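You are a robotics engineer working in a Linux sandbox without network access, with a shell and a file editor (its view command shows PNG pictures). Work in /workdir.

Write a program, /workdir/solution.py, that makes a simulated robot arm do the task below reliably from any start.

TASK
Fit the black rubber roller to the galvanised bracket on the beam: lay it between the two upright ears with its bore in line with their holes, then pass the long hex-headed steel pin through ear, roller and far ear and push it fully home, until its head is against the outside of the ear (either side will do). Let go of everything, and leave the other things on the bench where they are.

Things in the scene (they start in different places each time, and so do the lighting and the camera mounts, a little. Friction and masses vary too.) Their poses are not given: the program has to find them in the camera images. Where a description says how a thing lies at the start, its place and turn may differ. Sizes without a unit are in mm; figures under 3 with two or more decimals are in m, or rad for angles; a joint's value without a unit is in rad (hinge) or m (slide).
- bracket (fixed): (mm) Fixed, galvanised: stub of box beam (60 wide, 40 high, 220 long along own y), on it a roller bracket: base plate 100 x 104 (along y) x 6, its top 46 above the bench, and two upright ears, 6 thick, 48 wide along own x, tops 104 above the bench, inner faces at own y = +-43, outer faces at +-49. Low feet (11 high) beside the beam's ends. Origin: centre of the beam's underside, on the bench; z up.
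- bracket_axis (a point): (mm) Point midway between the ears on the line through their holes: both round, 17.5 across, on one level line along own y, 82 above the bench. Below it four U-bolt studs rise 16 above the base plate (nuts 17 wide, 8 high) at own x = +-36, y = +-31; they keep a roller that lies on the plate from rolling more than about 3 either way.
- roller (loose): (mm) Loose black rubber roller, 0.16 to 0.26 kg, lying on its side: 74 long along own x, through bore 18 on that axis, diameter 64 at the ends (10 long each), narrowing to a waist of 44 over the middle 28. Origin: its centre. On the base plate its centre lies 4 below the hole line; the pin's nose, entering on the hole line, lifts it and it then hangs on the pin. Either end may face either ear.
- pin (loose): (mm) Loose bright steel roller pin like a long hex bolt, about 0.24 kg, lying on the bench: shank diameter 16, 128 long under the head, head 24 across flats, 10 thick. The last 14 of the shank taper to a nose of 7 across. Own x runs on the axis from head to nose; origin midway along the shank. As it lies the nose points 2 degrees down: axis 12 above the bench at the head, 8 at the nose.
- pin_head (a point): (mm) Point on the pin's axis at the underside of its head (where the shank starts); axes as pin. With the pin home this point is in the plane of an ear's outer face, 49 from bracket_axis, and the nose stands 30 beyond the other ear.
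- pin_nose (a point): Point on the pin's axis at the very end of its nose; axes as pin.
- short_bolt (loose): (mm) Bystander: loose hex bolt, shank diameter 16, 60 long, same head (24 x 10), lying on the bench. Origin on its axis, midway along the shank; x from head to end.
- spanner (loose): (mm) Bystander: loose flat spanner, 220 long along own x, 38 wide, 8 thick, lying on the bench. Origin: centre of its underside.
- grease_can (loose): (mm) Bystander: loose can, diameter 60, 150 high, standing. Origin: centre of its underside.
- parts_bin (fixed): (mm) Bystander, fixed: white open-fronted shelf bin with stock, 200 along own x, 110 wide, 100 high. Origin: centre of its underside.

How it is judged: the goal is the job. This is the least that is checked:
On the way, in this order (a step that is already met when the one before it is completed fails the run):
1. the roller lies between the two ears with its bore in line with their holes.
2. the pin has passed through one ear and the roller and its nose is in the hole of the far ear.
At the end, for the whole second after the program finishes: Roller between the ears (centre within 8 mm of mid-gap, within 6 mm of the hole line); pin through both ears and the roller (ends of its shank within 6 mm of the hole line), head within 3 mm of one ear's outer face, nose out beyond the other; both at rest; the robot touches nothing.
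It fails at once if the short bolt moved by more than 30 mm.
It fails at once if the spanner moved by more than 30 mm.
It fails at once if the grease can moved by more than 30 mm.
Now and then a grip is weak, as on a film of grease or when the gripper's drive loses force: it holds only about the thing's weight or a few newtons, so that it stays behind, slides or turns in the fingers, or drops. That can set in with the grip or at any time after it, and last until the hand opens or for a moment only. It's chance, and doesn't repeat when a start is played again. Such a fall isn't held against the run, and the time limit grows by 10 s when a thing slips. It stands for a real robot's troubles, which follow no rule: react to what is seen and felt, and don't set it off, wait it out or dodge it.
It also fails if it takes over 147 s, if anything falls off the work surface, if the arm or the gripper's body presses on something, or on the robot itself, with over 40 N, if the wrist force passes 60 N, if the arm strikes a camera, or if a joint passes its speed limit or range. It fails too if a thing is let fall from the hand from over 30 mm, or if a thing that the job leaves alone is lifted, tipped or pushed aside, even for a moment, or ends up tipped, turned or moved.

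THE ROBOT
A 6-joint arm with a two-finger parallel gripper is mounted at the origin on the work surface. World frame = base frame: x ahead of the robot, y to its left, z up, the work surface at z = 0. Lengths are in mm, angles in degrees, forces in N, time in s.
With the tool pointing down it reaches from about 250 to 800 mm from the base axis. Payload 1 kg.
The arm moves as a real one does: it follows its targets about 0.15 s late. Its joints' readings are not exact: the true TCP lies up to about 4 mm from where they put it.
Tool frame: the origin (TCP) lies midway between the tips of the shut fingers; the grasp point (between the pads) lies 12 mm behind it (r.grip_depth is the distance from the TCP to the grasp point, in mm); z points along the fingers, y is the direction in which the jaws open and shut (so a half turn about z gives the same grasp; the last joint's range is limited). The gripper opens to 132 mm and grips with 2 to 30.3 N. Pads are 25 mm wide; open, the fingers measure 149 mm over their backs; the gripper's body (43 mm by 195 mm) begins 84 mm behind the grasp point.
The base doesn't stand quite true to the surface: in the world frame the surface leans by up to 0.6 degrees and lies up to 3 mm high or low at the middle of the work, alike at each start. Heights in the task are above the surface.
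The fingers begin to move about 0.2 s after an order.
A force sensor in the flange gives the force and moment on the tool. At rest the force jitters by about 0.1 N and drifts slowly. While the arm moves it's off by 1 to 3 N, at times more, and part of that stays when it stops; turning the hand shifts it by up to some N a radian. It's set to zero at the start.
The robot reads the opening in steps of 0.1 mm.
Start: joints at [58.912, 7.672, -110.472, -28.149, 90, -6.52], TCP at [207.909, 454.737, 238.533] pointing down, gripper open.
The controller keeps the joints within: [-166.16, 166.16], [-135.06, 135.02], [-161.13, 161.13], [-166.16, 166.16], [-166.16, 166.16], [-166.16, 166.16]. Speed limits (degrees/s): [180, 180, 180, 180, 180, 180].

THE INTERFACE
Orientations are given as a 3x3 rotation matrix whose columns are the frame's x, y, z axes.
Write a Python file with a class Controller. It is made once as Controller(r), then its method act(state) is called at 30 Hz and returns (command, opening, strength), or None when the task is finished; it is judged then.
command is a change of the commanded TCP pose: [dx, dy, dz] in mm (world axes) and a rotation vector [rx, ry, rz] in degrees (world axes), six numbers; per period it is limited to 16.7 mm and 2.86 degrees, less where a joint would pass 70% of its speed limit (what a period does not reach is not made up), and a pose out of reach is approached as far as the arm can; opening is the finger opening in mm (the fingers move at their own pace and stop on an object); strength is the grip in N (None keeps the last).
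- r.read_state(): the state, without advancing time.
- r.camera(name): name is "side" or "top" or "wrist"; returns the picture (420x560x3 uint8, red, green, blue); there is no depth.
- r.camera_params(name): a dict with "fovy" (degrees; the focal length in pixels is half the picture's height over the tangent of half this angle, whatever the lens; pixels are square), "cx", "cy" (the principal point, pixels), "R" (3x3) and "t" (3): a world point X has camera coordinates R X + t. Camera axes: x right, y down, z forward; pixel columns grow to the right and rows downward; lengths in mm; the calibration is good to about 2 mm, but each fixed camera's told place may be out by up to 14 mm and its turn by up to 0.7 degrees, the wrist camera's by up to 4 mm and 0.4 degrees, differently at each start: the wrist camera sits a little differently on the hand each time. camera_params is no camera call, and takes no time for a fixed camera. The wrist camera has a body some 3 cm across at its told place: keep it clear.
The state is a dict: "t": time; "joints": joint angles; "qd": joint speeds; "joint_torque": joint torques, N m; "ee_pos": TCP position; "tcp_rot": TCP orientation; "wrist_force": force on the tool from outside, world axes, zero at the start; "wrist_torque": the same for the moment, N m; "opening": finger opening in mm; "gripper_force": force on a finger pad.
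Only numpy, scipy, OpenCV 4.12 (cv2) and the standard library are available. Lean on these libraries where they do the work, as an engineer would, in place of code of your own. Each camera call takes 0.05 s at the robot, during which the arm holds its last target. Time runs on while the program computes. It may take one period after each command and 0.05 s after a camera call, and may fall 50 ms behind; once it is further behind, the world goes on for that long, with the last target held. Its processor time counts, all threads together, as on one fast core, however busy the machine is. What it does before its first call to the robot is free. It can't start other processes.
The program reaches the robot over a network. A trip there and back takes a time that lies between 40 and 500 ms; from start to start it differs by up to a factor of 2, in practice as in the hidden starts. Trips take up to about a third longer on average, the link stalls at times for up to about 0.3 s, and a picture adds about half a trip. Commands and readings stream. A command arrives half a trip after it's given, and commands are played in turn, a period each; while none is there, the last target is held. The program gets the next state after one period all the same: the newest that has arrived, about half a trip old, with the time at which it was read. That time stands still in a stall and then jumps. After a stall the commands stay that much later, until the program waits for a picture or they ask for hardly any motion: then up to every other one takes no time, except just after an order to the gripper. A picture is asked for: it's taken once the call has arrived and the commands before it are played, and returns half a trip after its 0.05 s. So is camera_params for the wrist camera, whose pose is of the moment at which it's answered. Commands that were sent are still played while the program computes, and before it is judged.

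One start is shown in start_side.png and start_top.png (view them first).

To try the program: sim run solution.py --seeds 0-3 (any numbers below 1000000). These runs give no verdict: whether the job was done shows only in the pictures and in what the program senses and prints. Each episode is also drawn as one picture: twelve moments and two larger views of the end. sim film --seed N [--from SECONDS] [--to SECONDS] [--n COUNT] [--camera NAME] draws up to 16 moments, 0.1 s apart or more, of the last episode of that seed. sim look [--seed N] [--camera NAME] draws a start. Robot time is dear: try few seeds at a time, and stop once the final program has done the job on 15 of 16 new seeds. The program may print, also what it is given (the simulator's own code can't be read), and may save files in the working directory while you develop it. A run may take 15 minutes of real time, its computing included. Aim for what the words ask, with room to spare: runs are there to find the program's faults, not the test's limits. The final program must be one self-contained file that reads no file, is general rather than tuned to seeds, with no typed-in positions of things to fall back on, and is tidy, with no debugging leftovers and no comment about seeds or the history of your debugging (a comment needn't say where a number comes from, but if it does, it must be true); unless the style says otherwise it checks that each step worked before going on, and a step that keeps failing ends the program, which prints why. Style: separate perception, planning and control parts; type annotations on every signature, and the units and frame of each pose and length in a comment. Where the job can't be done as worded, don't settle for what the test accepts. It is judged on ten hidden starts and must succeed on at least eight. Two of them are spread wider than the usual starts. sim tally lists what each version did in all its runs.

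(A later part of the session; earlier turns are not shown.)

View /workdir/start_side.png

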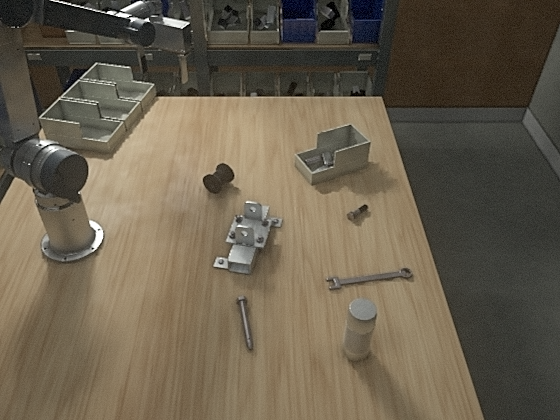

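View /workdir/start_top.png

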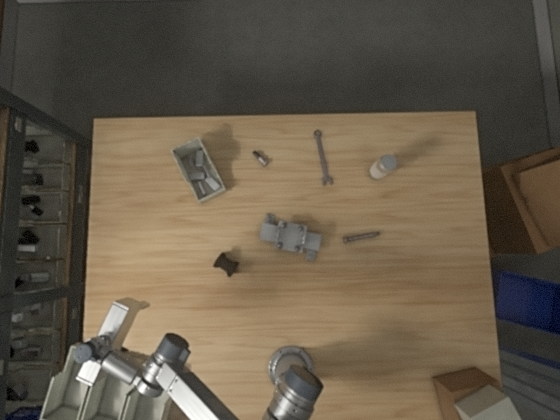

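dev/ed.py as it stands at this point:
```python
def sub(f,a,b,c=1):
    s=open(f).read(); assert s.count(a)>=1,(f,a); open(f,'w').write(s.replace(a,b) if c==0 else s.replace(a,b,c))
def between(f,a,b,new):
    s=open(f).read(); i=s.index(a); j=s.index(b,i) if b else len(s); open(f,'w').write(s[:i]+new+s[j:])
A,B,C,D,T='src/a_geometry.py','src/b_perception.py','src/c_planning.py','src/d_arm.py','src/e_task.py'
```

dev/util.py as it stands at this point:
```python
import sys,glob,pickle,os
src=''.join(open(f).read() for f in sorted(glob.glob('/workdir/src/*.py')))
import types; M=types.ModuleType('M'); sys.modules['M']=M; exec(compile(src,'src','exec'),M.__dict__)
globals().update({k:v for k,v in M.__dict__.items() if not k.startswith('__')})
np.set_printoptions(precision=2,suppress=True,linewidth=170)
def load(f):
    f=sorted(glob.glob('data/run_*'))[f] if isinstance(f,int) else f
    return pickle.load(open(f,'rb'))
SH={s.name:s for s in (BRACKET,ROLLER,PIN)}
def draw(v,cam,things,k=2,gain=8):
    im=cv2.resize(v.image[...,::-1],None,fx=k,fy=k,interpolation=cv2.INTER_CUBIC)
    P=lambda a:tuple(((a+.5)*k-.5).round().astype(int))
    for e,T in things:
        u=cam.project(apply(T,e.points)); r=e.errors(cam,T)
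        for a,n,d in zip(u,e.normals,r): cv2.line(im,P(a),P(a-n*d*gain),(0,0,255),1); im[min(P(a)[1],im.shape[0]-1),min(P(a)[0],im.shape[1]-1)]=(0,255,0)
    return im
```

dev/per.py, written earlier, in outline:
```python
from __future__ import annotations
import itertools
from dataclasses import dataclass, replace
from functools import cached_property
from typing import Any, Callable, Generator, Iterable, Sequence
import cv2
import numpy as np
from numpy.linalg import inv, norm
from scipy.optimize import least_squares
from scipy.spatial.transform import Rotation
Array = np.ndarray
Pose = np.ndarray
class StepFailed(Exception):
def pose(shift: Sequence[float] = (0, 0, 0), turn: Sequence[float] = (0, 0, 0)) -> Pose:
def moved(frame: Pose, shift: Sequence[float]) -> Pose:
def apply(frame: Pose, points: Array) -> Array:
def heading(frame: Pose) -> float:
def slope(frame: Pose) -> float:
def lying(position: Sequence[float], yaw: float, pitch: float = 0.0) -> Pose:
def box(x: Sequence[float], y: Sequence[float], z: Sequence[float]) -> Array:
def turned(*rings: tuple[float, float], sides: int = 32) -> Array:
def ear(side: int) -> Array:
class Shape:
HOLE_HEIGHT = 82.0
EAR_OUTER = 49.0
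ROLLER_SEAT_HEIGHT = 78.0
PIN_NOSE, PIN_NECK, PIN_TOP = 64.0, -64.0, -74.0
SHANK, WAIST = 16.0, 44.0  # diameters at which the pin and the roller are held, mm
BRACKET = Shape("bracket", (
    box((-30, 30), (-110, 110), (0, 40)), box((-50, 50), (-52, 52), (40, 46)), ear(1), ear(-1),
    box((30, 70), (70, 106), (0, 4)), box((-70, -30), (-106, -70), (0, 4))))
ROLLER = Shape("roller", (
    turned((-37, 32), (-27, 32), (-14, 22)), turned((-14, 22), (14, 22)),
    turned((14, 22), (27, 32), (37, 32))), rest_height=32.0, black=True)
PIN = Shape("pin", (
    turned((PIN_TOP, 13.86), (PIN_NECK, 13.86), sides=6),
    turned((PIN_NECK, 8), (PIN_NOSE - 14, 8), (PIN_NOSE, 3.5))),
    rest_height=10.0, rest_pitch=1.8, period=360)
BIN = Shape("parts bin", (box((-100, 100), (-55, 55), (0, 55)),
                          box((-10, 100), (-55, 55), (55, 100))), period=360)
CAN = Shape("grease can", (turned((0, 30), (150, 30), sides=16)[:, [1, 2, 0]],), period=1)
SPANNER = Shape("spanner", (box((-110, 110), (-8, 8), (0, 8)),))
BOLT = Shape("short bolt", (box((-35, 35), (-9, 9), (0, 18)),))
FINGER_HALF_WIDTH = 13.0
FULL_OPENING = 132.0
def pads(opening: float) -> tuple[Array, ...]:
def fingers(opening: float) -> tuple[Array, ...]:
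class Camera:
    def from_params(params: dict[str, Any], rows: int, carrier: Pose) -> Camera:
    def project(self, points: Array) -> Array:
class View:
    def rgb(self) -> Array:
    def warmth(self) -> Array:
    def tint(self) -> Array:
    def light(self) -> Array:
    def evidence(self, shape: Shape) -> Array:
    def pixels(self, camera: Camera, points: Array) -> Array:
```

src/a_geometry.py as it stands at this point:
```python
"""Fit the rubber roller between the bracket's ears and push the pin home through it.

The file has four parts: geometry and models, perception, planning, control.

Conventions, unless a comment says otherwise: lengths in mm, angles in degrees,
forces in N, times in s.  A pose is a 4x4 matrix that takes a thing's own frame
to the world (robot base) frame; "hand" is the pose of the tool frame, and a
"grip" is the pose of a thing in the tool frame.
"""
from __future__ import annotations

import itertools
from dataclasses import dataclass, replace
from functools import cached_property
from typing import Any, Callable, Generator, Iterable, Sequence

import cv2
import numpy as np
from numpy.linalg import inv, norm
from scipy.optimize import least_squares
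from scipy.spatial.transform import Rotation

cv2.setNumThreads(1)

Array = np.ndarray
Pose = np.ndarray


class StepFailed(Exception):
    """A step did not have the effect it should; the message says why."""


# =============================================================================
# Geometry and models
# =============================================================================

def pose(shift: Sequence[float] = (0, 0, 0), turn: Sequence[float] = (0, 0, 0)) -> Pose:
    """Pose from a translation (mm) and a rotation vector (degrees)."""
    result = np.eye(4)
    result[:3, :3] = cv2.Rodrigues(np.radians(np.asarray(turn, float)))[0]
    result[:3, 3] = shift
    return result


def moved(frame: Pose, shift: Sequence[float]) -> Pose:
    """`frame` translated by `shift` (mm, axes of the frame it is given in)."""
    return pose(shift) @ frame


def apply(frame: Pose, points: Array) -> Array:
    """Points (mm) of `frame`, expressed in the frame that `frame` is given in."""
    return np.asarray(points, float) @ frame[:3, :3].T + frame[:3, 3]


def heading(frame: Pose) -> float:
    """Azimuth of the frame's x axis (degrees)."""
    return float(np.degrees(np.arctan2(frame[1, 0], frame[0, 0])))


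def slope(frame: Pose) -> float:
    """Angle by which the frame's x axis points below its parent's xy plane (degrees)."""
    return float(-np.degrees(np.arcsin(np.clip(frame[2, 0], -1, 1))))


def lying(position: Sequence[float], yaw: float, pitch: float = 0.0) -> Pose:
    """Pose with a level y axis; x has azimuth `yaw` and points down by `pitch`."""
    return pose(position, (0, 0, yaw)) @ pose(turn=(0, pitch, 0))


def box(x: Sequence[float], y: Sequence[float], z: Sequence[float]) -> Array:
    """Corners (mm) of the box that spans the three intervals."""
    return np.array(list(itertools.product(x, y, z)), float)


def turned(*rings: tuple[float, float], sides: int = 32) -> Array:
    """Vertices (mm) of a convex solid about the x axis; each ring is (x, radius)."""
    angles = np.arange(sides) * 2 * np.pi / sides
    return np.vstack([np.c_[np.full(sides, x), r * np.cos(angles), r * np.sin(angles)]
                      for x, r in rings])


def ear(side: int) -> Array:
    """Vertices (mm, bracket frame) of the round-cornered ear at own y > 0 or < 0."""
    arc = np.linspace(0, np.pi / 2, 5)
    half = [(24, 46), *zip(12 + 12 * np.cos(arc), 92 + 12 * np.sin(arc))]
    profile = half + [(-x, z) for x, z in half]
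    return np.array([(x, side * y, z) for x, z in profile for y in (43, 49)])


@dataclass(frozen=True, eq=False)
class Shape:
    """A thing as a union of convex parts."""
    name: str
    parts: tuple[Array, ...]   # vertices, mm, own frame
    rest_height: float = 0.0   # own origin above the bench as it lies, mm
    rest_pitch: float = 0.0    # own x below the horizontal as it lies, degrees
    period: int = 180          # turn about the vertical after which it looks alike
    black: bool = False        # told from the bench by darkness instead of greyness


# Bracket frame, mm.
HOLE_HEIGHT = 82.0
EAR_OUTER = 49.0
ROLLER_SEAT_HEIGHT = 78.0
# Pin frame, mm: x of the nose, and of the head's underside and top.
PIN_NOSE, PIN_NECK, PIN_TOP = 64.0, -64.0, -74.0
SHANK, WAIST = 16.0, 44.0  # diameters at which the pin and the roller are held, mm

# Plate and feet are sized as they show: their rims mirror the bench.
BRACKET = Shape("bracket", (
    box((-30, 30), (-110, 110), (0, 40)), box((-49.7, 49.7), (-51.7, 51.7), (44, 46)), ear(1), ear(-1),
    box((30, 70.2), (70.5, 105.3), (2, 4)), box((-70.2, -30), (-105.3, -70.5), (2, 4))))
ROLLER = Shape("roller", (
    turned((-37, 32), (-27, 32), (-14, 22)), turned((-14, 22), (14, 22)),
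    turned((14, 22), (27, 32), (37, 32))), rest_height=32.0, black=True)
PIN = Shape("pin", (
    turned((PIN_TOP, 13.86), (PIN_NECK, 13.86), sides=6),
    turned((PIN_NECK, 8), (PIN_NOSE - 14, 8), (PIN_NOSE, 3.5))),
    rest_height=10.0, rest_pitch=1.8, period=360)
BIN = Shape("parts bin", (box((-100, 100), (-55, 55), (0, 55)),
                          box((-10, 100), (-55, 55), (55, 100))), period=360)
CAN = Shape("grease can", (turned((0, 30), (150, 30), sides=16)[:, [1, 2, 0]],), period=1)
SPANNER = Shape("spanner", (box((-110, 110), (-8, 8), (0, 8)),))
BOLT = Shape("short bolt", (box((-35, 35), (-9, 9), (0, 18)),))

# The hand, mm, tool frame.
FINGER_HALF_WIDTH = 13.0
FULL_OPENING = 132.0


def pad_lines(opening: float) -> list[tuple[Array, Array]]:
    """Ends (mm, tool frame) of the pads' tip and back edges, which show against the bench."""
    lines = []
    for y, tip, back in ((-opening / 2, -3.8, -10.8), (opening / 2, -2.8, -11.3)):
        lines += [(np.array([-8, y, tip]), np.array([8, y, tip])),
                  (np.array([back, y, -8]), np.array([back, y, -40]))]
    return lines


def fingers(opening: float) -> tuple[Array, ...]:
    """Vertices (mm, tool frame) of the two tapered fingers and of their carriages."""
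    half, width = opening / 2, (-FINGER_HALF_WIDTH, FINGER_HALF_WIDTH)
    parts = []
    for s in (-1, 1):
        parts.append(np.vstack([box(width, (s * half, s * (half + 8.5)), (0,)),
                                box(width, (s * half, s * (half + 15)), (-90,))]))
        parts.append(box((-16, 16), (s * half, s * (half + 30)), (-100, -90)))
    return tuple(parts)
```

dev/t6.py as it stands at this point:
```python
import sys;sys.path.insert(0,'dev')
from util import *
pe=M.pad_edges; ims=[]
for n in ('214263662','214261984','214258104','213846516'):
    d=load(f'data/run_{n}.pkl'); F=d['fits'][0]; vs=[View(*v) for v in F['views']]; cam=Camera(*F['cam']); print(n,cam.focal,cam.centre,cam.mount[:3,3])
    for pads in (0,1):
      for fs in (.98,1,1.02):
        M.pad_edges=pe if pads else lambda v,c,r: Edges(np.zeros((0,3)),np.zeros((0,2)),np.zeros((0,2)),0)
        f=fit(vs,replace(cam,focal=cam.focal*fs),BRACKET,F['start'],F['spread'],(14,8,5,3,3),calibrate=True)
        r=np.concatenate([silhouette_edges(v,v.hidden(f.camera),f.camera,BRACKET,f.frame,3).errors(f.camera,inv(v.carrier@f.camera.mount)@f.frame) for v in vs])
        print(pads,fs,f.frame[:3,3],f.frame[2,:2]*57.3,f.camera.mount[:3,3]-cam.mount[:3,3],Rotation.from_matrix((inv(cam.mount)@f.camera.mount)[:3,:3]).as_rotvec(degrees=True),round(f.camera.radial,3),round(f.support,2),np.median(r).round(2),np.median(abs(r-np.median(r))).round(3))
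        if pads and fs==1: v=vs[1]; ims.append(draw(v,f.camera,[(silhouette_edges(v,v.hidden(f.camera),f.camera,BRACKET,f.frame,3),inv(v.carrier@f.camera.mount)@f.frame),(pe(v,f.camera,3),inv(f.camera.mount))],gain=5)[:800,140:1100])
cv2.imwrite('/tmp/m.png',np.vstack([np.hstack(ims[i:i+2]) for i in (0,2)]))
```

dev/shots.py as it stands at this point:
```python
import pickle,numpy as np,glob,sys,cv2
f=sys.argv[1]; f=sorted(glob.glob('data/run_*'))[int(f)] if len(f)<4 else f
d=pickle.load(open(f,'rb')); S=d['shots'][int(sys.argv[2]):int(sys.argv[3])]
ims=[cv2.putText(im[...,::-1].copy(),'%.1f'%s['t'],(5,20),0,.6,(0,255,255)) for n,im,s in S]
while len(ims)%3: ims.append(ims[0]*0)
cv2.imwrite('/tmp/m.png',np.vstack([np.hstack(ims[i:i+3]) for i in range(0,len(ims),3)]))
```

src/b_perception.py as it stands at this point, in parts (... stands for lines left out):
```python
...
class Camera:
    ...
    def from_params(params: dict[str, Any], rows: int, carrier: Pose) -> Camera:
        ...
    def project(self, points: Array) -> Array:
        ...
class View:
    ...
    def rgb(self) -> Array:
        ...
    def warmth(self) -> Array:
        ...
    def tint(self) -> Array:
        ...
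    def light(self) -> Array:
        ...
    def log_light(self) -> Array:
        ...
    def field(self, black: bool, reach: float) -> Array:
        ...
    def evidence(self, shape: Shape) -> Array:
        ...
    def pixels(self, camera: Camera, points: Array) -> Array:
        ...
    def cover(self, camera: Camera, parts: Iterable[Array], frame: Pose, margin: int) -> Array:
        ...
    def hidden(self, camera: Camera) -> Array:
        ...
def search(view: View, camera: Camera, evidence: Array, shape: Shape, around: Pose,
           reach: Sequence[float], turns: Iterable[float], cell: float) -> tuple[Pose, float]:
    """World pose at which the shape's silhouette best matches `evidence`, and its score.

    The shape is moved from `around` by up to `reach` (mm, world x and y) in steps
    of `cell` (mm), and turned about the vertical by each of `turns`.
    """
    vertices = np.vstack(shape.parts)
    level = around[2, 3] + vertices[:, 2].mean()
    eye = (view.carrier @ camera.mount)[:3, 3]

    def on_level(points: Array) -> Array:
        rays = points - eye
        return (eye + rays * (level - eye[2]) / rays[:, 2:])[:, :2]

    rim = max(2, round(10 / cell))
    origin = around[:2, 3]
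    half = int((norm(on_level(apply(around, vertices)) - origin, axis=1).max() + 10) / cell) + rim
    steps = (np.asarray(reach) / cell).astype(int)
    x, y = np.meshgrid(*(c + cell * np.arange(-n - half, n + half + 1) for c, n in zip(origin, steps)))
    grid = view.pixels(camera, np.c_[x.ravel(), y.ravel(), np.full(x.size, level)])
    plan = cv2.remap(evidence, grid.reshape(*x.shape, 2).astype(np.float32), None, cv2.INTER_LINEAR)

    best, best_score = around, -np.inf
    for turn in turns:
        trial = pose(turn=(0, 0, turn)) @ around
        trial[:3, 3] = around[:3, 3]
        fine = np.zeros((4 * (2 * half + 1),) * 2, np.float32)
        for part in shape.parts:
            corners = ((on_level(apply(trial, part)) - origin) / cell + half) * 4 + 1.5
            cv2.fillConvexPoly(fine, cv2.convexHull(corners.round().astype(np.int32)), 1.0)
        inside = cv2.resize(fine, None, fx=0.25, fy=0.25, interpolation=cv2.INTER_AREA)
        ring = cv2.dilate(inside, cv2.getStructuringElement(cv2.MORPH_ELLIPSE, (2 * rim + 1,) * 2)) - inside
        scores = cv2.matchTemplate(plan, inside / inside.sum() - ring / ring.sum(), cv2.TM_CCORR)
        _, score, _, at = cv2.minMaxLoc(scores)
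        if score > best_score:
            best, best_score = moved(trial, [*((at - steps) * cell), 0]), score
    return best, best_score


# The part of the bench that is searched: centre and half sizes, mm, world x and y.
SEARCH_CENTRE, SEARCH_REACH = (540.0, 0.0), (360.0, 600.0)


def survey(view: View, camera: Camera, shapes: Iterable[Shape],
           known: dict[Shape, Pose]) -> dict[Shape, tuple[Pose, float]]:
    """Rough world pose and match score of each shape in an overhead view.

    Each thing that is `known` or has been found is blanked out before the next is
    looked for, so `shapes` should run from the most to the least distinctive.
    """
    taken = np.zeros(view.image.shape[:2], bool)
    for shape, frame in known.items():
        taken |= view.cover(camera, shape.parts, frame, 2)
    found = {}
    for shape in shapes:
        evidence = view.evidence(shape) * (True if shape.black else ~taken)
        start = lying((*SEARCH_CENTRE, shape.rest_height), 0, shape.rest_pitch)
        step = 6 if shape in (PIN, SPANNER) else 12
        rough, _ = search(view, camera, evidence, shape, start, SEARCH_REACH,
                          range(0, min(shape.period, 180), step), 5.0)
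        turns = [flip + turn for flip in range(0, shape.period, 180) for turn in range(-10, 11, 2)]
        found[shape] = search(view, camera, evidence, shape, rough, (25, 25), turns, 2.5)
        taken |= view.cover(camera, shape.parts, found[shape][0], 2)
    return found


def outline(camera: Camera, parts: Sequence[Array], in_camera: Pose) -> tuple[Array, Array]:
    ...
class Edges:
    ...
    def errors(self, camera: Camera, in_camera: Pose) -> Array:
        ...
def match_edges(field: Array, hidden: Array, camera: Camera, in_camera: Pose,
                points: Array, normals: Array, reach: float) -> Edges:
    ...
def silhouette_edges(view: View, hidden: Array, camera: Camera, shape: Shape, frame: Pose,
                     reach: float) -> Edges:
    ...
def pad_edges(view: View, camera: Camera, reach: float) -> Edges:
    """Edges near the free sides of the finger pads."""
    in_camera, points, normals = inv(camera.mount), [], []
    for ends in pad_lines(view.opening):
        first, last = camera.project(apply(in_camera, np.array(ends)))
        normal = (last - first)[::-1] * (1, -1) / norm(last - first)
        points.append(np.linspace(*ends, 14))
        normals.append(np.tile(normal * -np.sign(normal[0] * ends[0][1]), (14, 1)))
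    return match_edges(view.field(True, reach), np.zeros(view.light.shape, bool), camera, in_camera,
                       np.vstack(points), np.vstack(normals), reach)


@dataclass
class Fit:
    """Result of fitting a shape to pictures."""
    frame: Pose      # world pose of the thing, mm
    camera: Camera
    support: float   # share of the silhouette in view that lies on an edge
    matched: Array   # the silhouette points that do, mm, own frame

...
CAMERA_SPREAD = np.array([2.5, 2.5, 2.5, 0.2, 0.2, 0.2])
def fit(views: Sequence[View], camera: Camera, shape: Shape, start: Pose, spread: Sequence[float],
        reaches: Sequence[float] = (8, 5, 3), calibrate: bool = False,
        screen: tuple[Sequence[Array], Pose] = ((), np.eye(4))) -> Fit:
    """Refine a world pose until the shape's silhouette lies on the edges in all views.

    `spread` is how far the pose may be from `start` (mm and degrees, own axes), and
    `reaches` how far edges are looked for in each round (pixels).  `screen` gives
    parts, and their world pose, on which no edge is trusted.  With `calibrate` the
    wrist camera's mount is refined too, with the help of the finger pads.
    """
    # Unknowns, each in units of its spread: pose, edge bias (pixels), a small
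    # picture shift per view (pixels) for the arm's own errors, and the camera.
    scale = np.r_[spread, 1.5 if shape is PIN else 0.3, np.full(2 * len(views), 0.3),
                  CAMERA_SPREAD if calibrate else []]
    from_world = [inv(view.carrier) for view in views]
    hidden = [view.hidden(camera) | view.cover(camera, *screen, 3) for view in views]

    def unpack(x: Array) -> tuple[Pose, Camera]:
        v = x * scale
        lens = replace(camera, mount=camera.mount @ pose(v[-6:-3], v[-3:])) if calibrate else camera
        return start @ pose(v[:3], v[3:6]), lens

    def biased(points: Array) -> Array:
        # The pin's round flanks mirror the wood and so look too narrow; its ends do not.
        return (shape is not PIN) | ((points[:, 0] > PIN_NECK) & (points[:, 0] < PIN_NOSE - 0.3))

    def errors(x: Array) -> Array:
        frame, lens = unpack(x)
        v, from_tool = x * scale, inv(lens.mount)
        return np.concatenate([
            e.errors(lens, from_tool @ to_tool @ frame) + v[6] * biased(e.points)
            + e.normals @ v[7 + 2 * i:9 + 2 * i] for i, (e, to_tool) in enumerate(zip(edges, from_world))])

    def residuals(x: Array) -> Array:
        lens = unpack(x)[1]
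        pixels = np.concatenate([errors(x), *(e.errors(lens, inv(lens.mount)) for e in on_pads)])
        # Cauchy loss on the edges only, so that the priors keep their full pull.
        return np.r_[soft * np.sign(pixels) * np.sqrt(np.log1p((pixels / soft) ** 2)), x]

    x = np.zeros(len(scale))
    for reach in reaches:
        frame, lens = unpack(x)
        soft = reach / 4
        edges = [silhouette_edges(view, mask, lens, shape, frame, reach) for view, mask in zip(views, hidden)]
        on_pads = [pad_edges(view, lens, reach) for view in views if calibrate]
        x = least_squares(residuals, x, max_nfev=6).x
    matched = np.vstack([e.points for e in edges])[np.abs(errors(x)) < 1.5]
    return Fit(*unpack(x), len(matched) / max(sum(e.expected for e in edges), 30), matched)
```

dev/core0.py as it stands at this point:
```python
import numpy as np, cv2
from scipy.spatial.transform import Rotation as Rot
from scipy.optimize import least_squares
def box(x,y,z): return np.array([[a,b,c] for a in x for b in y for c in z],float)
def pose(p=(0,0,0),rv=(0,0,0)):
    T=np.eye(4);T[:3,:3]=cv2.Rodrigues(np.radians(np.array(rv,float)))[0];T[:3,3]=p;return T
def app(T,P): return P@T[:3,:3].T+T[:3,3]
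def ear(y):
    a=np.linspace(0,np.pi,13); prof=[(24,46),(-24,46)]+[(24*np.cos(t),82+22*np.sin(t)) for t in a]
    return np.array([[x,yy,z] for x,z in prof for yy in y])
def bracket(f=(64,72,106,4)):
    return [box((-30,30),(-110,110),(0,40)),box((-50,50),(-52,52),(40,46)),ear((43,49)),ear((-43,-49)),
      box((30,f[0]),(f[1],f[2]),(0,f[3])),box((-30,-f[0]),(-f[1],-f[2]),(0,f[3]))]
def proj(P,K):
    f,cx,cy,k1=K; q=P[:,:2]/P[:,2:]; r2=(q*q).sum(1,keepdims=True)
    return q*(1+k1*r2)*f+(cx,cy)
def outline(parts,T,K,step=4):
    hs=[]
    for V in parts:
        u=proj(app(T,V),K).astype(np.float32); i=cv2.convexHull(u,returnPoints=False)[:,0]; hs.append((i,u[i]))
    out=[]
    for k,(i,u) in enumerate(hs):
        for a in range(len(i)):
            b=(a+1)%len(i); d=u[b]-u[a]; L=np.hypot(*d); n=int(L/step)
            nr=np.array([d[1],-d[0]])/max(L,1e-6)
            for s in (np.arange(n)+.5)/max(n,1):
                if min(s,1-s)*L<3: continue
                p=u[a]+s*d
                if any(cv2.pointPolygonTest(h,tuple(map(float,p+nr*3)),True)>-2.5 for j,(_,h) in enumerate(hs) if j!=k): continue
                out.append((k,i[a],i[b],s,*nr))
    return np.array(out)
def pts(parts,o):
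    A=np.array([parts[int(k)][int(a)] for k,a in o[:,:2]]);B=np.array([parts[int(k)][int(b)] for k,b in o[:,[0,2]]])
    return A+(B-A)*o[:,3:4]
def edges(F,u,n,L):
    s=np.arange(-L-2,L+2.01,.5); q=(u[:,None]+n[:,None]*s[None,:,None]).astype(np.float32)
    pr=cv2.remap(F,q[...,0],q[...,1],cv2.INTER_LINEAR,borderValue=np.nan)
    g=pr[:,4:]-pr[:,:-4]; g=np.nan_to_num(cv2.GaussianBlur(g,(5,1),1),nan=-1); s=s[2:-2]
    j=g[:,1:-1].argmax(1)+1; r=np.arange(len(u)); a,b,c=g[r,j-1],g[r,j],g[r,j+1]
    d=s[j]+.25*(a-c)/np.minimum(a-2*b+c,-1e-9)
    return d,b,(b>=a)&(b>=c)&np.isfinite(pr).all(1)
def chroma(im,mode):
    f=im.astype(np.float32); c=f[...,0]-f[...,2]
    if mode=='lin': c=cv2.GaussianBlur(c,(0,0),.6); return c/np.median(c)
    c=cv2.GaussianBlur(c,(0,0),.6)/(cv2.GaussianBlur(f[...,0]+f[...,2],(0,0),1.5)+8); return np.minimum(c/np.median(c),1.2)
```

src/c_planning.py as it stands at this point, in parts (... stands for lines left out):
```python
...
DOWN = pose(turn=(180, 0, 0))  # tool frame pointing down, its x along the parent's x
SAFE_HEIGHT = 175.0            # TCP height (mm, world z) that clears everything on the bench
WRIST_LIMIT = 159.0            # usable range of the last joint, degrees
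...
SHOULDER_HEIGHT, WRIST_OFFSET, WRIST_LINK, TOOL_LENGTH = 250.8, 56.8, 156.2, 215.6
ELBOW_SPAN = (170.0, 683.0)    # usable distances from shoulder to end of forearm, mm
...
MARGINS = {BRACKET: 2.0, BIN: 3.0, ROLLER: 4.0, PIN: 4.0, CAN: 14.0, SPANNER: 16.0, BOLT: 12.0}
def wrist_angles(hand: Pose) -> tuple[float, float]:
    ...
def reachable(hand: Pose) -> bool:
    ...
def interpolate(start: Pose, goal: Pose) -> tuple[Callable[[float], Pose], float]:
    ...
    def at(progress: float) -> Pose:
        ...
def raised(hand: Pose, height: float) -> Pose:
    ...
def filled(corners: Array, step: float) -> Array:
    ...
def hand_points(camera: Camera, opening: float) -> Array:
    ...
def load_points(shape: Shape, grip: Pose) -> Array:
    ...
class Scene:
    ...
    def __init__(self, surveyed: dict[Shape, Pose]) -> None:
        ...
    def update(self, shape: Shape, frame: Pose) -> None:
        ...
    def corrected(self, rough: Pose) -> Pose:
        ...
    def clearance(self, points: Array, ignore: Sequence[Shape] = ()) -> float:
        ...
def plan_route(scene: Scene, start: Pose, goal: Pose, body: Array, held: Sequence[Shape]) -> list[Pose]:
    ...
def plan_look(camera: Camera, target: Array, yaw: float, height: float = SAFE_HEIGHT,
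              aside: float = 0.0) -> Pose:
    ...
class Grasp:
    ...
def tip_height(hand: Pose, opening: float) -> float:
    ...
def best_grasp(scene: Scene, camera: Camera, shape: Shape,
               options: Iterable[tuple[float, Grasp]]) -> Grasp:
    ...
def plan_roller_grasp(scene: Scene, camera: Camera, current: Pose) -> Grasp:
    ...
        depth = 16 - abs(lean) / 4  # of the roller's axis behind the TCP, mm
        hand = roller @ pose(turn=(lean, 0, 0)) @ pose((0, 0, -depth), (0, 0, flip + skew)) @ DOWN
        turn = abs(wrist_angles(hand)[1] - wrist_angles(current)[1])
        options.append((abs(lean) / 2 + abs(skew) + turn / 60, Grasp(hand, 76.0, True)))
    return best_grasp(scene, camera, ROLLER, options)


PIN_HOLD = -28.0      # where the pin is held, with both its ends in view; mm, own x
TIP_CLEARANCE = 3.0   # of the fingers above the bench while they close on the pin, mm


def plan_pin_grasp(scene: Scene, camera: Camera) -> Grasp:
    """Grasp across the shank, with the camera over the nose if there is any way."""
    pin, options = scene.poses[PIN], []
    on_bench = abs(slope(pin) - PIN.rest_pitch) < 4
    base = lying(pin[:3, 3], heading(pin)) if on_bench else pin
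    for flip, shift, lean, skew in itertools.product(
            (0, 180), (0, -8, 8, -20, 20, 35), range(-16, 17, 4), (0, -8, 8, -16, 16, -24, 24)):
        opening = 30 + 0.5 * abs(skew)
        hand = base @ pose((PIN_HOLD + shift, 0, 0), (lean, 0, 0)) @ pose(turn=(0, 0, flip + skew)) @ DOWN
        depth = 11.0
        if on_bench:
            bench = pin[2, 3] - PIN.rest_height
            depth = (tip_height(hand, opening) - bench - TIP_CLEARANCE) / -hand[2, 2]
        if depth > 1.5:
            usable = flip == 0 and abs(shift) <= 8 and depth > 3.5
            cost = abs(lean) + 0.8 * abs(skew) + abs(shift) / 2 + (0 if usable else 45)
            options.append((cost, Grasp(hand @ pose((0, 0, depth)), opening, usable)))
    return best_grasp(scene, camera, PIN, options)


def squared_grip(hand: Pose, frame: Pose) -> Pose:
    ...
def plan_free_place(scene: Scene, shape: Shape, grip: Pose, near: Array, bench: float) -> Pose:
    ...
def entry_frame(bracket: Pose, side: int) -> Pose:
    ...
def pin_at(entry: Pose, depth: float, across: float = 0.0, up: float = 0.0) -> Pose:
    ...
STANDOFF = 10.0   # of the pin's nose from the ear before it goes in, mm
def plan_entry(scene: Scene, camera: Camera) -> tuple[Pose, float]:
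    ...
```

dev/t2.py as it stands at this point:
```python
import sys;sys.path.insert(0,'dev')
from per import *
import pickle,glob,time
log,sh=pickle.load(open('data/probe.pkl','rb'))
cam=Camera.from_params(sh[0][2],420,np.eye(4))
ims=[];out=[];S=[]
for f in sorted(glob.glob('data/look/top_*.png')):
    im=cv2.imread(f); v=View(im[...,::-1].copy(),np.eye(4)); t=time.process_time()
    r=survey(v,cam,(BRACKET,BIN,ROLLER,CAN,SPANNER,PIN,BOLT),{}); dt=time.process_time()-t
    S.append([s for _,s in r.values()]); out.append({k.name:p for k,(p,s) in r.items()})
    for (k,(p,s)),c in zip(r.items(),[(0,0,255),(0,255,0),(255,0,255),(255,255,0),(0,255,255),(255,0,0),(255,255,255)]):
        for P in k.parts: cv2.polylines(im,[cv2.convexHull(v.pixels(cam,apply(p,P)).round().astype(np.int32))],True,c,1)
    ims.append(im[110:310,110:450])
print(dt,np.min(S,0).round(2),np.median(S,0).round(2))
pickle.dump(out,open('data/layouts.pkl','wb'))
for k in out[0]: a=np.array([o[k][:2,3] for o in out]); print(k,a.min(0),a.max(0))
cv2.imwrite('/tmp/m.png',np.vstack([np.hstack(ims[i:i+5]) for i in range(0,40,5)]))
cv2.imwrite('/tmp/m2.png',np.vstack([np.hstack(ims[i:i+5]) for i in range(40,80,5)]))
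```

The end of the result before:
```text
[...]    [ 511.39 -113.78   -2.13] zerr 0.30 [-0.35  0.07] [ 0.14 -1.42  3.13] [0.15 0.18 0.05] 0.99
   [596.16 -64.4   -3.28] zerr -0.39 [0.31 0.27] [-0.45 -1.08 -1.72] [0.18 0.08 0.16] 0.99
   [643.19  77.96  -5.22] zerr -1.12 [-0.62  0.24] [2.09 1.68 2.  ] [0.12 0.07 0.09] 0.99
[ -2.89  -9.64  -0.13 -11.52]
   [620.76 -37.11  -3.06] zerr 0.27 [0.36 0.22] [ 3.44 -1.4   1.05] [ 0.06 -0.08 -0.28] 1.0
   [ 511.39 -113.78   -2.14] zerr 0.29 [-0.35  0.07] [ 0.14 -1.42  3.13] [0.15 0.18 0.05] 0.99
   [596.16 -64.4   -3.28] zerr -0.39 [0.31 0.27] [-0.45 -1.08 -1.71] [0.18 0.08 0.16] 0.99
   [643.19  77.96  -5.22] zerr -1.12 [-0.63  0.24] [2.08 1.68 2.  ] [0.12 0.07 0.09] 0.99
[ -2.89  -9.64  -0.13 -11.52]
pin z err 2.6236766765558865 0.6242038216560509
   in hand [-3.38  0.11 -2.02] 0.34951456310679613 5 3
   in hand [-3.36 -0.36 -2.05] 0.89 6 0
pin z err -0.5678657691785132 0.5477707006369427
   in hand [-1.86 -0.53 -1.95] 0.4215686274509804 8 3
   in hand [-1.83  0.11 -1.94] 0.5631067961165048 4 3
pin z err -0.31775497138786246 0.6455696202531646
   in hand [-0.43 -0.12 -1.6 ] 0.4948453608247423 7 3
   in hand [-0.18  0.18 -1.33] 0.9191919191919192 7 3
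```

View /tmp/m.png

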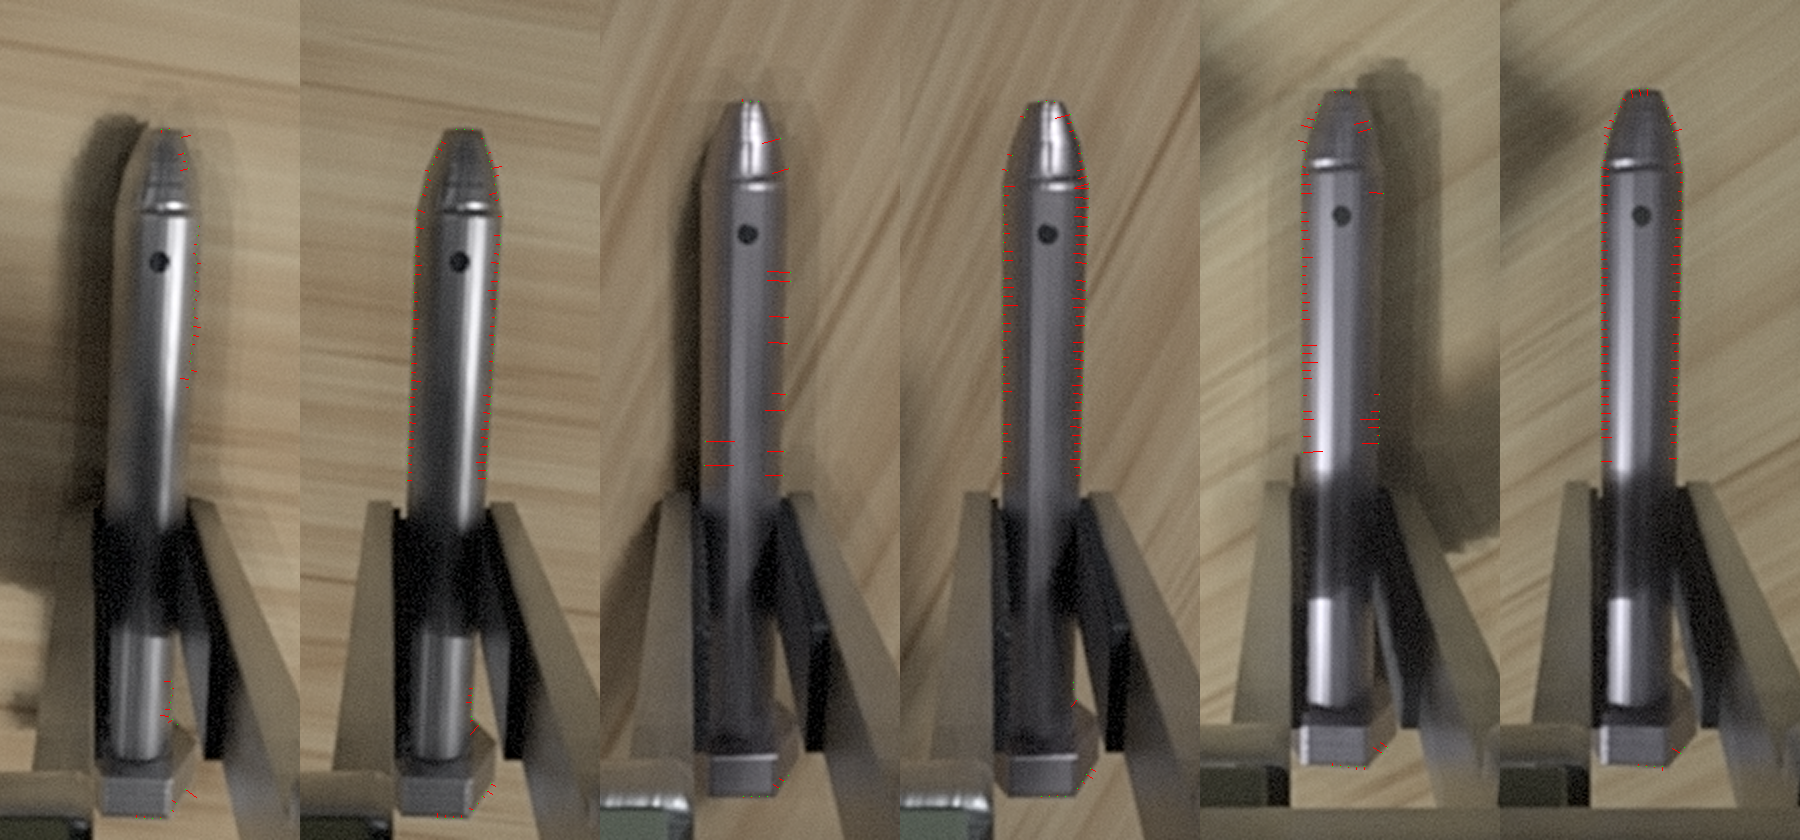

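```bash
cd /workdir; python3 - <<'E'
import sys;sys.path.insert(0,'dev')
from ed import *
sub(A,'((-opening / 2, -3.8, -10.8), (opening / 2, -2.8, -11.3))','((-opening / 2, -2.9, -9.6), (opening / 2, -0.1, -11.5))')
E
cat > dev/t10.py <<'E'
import sys;sys.path.insert(0,'dev')
from util import *
from scipy.ndimage import map_coordinates as mc
ims=[]
for n,bz in zip(('214263662','214261984','214258104'),(-6.48,-4.24,-4.74)):
    d=load(f'data/run_{n}.pkl'); F=d['fits'][0]; vs=[View(*v) for v in F['views']]; cam=Camera(*F['cam'][:3])
    c=fit(vs,cam,BRACKET,F['start'],F['spread'],(14,8,5,3,3),calibrate=True).camera
    F=d['fits'][2]; vs=[View(*v) for v in F['views']]; V=[View(*F['views'][0]) for F in d['fits'][3:]]
    for rs in ((8,5,3),(8,5,4,4)):
        p=fit(vs,c,PIN,F['start'],F['spread'],rs); P=p.frame.copy();P[2,3]=bz+10; grip=squared_grip(V[0].carrier,P)
        print(n,rs,'z err %.2f'%(p.frame[2,3]-10-bz),round(p.support,2),end=' ')
        for v in V:
            q=fit([v],c,PIN,v.carrier@grip,(3,1,3,.01,.3,1),rs); print((inv(v.carrier@grip)@q.frame)[:3,3],round(q.support,2),end=' ')
        print()
    ims+=[draw(v,c,[(silhouette_edges(v,v.hidden(c),c,PIN,p.frame,4),inv(v.carrier@c.mount)@p.frame)],k=4,gain=2) for v in vs]
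    for i in (-2,-1): u=(vs[i].pixels(c,p.frame[:3,3][None])[0]*4).astype(int); ims[i]=ims[i][u[1]-380:u[1]+380,u[0]-110:u[0]+110]
    v=V[1]; T=v.carrier@grip; T=T@pose((0,(inv(T)@q.frame)[1,3],0))
    ys=np.arange(-10,10,.1); prof=np.mean([mc(v.rgb.mean(2),v.pixels(c,apply(q.frame,np.c_[0*ys+x,ys,0*ys]))[:,::-1].T,order=1) for x in np.arange(10,45,.5)],0); g=np.gradient(prof)
    l=ys[10:35][g[10:35].argmin()]; r=ys[-35:-10][g[-35:-10].argmax()]; print('  luma width at fitted depth',r-l)
cv2.imwrite('/tmp/m.png',np.hstack(ims))
E
rm /tmp/m.png; python3 dev/t10.py
```

View /tmp/m.png

```text
214263662 (8, 5, 3) z err 2.74 0.62 [-3.63  0.11 -2.23] 0.33 [-3.38 -0.35 -2.05] 0.9 
214263662 (8, 5, 4, 4) z err 0.46 0.84 [-3.19  0.02 -3.21] 0.49 [-3.26 -0.55 -3.74] 0.67 
  luma width at fitted depth 16.199999999999942
214261984 (8, 5, 3) z err -0.54 0.55 [-1.78 -0.51 -1.93] 0.37 [-1.71  0.12 -1.92] 0.66 
214261984 (8, 5, 4, 4) z err -0.74 0.83 [-1.89  0.07 -2.3 ] 0.15 [-1.84 -0.07 -2.46] 0.28 
  luma width at fitted depth 15.899999999999945
214258104 (8, 5, 3) z err -0.25 0.65 [-0.35 -0.1  -1.56] 0.5 [-0.19  0.19 -1.46] 0.9 
214258104 (8, 5, 4, 4) z err -0.68 0.76 [-0.6  -0.46 -2.37] 0.68 [-0.51  0.53 -2.46] 0.49 
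  luma width at fitted depth 15.799999999999942
```

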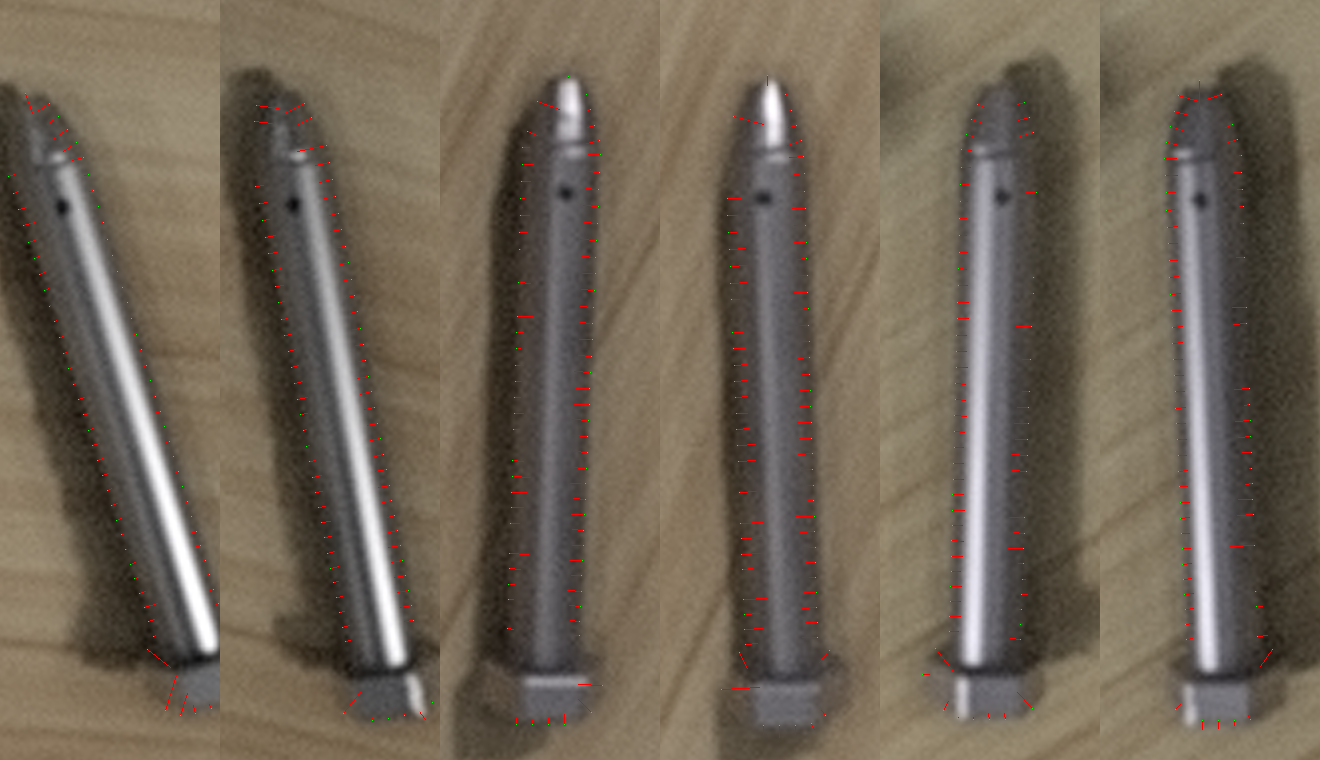

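```bash
cd /workdir; python3 - <<'E'
import sys;sys.path.insert(0,'dev')
from ed import *
sub(B,'''           reach: Sequence[float], turns: Iterable[float], cell: float) -> tuple[Pose, float]:''','''           reach: Sequence[float], turns: Iterable[float], cell: float,
           surround: float = 1.0) -> tuple[Pose, float]:''')
sub(B,'''and turned about the vertical by each of `turns`.
''','''and turned about the vertical by each of `turns`.  The score is
    the mean evidence inside the silhouette less `surround` times that round it.
''')
sub(B,'''        scores = cv2.matchTemplate(plan, inside / inside.sum() - ring / ring.sum(), cv2.TM_CCORR)
''','''        template = inside / inside.sum() - surround * ring / ring.sum()
        scores = cv2.matchTemplate(plan, template, cv2.TM_CCORR)
''')
sub(B,'''def survey(view: View, camera: Camera, shapes: Iterable[Shape],
           known: dict[Shape, Pose])''','''def survey(view: View, camera: Camera, hand: Pose, shapes: Iterable[Shape],
           known: dict[Shape, Pose])''')
sub(B,'''    Each thing that is `known` or has been found is blanked out before the next is
    looked for, so `shapes` should run from the most to the least distinctive.
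    """
    taken = np.zeros(view.image.shape[:2], bool)
''','''    The robot, with its tool at world pose `hand`, is blanked out, as is each thing that
    is `known` or has been found; so `shapes` should start with the most distinctive.
    """
    wrist = apply(hand, box((-45, 45), (-45, 45), (-290, -150)))
    arm = np.vstack([wrist, box((-90, 90), (-90, 90), (0, 600))])
    gripper = apply(hand, box((-25, 25), (-100, 100), (-180, 0)))
    robot = view.cover(camera, (arm, gripper), np.eye(4), 7)
    taken = robot.copy()
''')
sub(B,"(True if shape.black else ~taken)","~(robot if shape.black else taken)")
sub(B,"    matched: Array   # the silhouette points that do, mm, own frame\n","")
sub(B,'''    matched = np.vstack([e.points for e in edges])[np.abs(errors(x)) < 1.5]
    return Fit(*unpack(x), len(matched) / max(sum(e.expected for e in edges), 30), matched)
''','''    matched = int((np.abs(errors(x)) < 1.5).sum())
    return Fit(*unpack(x), matched / max(sum(e.expected for e in edges), 30))
''')
open(B,'a').write('''def pin_end_shifts(view: View, camera: Camera, grip: Pose) -> tuple[float | None, float | None]:
    """How far the held pin's head and nose appear ahead of where `grip` puts them.

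    Both are in mm along the pin, or None for an end that is not found.  Only the
    strength of the edges counts, so it does not matter what lies behind the pin.
    """
    shifts = np.arange(-7, 7.01, 0.1)

    def contrast(x: float, z: float, half_width: float) -> Array:
        along, across = np.meshgrid(x + shifts, np.linspace(-half_width, half_width, 15))
        points = np.c_[along.ravel(), across.ravel(), np.full(along.size, z)]
        pixels = view.pixels(camera, apply(view.carrier @ grip, points)).astype(np.float32)
        rgb = cv2.remap(view.rgb, pixels.reshape(*along.shape, 2), None, cv2.INTER_LINEAR,
                        borderMode=cv2.BORDER_REPLICATE).mean(0)
        rise = gaussian_filter1d(rgb, 3.5, axis=0, order=1, mode="nearest") * 10  # per mm
        return np.hypot(rise.mean(1), 1.5 * (rise[:, 0] - rise[:, 2]))

    def peak(strength: Array) -> float | None:
        best = int(strength.argmax())
        return float(shifts[best]) if strength[best] > 7 and abs(shifts[best]) < 6.8 else None

    head = np.sqrt(contrast(PIN_NECK, 12, 3.5) * contrast(PIN_TOP, 12, 3.5))
    return peak(head), peak(contrast(PIN_NOSE, 3.5, 2.0))


def grip_from_ends(camera: Camera, grip: Pose, head: float, nose: float) -> Pose:
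    """The pin's grip, slid and raised so that both ends appear where they were seen."""
    eye = (inv(grip) @ camera.mount)[:3, 3]
    parallax = [(x - eye[0]) / (eye[2] - z) for x, z in (((PIN_NECK + PIN_TOP) / 2, 12), (PIN_NOSE, 3.5))]
    along, up = np.linalg.solve(np.c_[(1, 1), parallax], (head, nose))
    return grip @ pose((along, 0, up))


''')
sub(A,"from scipy.optimize","from scipy.ndimage import gaussian_filter1d\nfrom scipy.optimize")
sub(C,"PIN_HOLD = -28.0","PIN_HOLD = -30.0")
sub(C,"(0, -8, 8, -20, 20, 35)","(0, -6, -16, 10, 22, 38)");sub(C,"abs(shift) <= 8 and","-6 <= shift <= 0 and")
E
cat > dev/t11.py <<'E'
import sys;sys.path.insert(0,'dev')
from util import *
for n,bz in zip(('214263662','214261984','214258104'),(-6.48,-4.24,-4.74)):
    d=load(f'data/run_{n}.pkl'); F=d['fits'][0]; vs=[View(*v) for v in F['views']]; cam=Camera(*F['cam'][:3])
    c=fit(vs,cam,BRACKET,F['start'],F['spread'],(14,8,5,3,3),calibrate=True).camera
    F=d['fits'][2]; vs=[View(*v) for v in F['views']]; V=[View(*F['views'][0]) for F in d['fits'][3:]]
    p=fit(vs,c,PIN,F['start'],F['spread'],(8,5,4,4)); P=p.frame.copy();P[2,3]=bz+10; grip=squared_grip(V[0].carrier,P)
    for v in V:
        e=pin_end_shifts(v,c,grip); print(n,e,(inv(grip)@grip_from_ends(c,grip,*e))[:3,3] if None not in e else None)
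E
python3 dev/t11.py
sed -i 's/survey(v,cam,(/survey(v,cam,H,(/; s/^from per import \*/from util import */; s/^ims=\[\];out/H=pose(log[0][0]["ee_pos"]);H[:3,:3]=log[0][0]["tcp_rot"]\nims=[];out/' dev/t2.py; python3 dev/t2.py
```

View /tmp/m2.png

```text
214263662 (-1.0000000000000213, -2.6000000000000156) [-2.41 -0.   -1.63]
214263662 (-0.9000000000000217, -2.7000000000000153) [-2.49 -0.   -1.84]
214261984 (-0.3000000000000238, -2.6000000000000156) [-2.26 -0.   -2.37]
214261984 (-0.3000000000000238, -2.7000000000000153) [-2.34 -0.   -2.47]
214258104 (0.8999999999999719, -0.40000000000002345) [-0.19 -0.   -1.4 ]
214258104 (0.8999999999999719, -0.40000000000002345) [-0.19 -0.   -1.4 ]
0.2835497879999984 [0.41 0.39 0.32 0.36 0.27 0.29 0.22] [0.55 0.51 0.72 0.43 0.35 0.37 0.35]
bracket [ 420.  -147.5] [730.  132.5]
parts bin [585.  192.5] [760.  467.5]
roller [ 342.5 -435. ] [627.5 440. ]
grease can [ 640. -425.] [ 787.5 -307.5]
spanner [ 717.5 -302.5] [870.  40.]
pin [ 360.  -432.5] [622.5 405. ]
short bolt [692.5 -12.5] [885. 180.]
```

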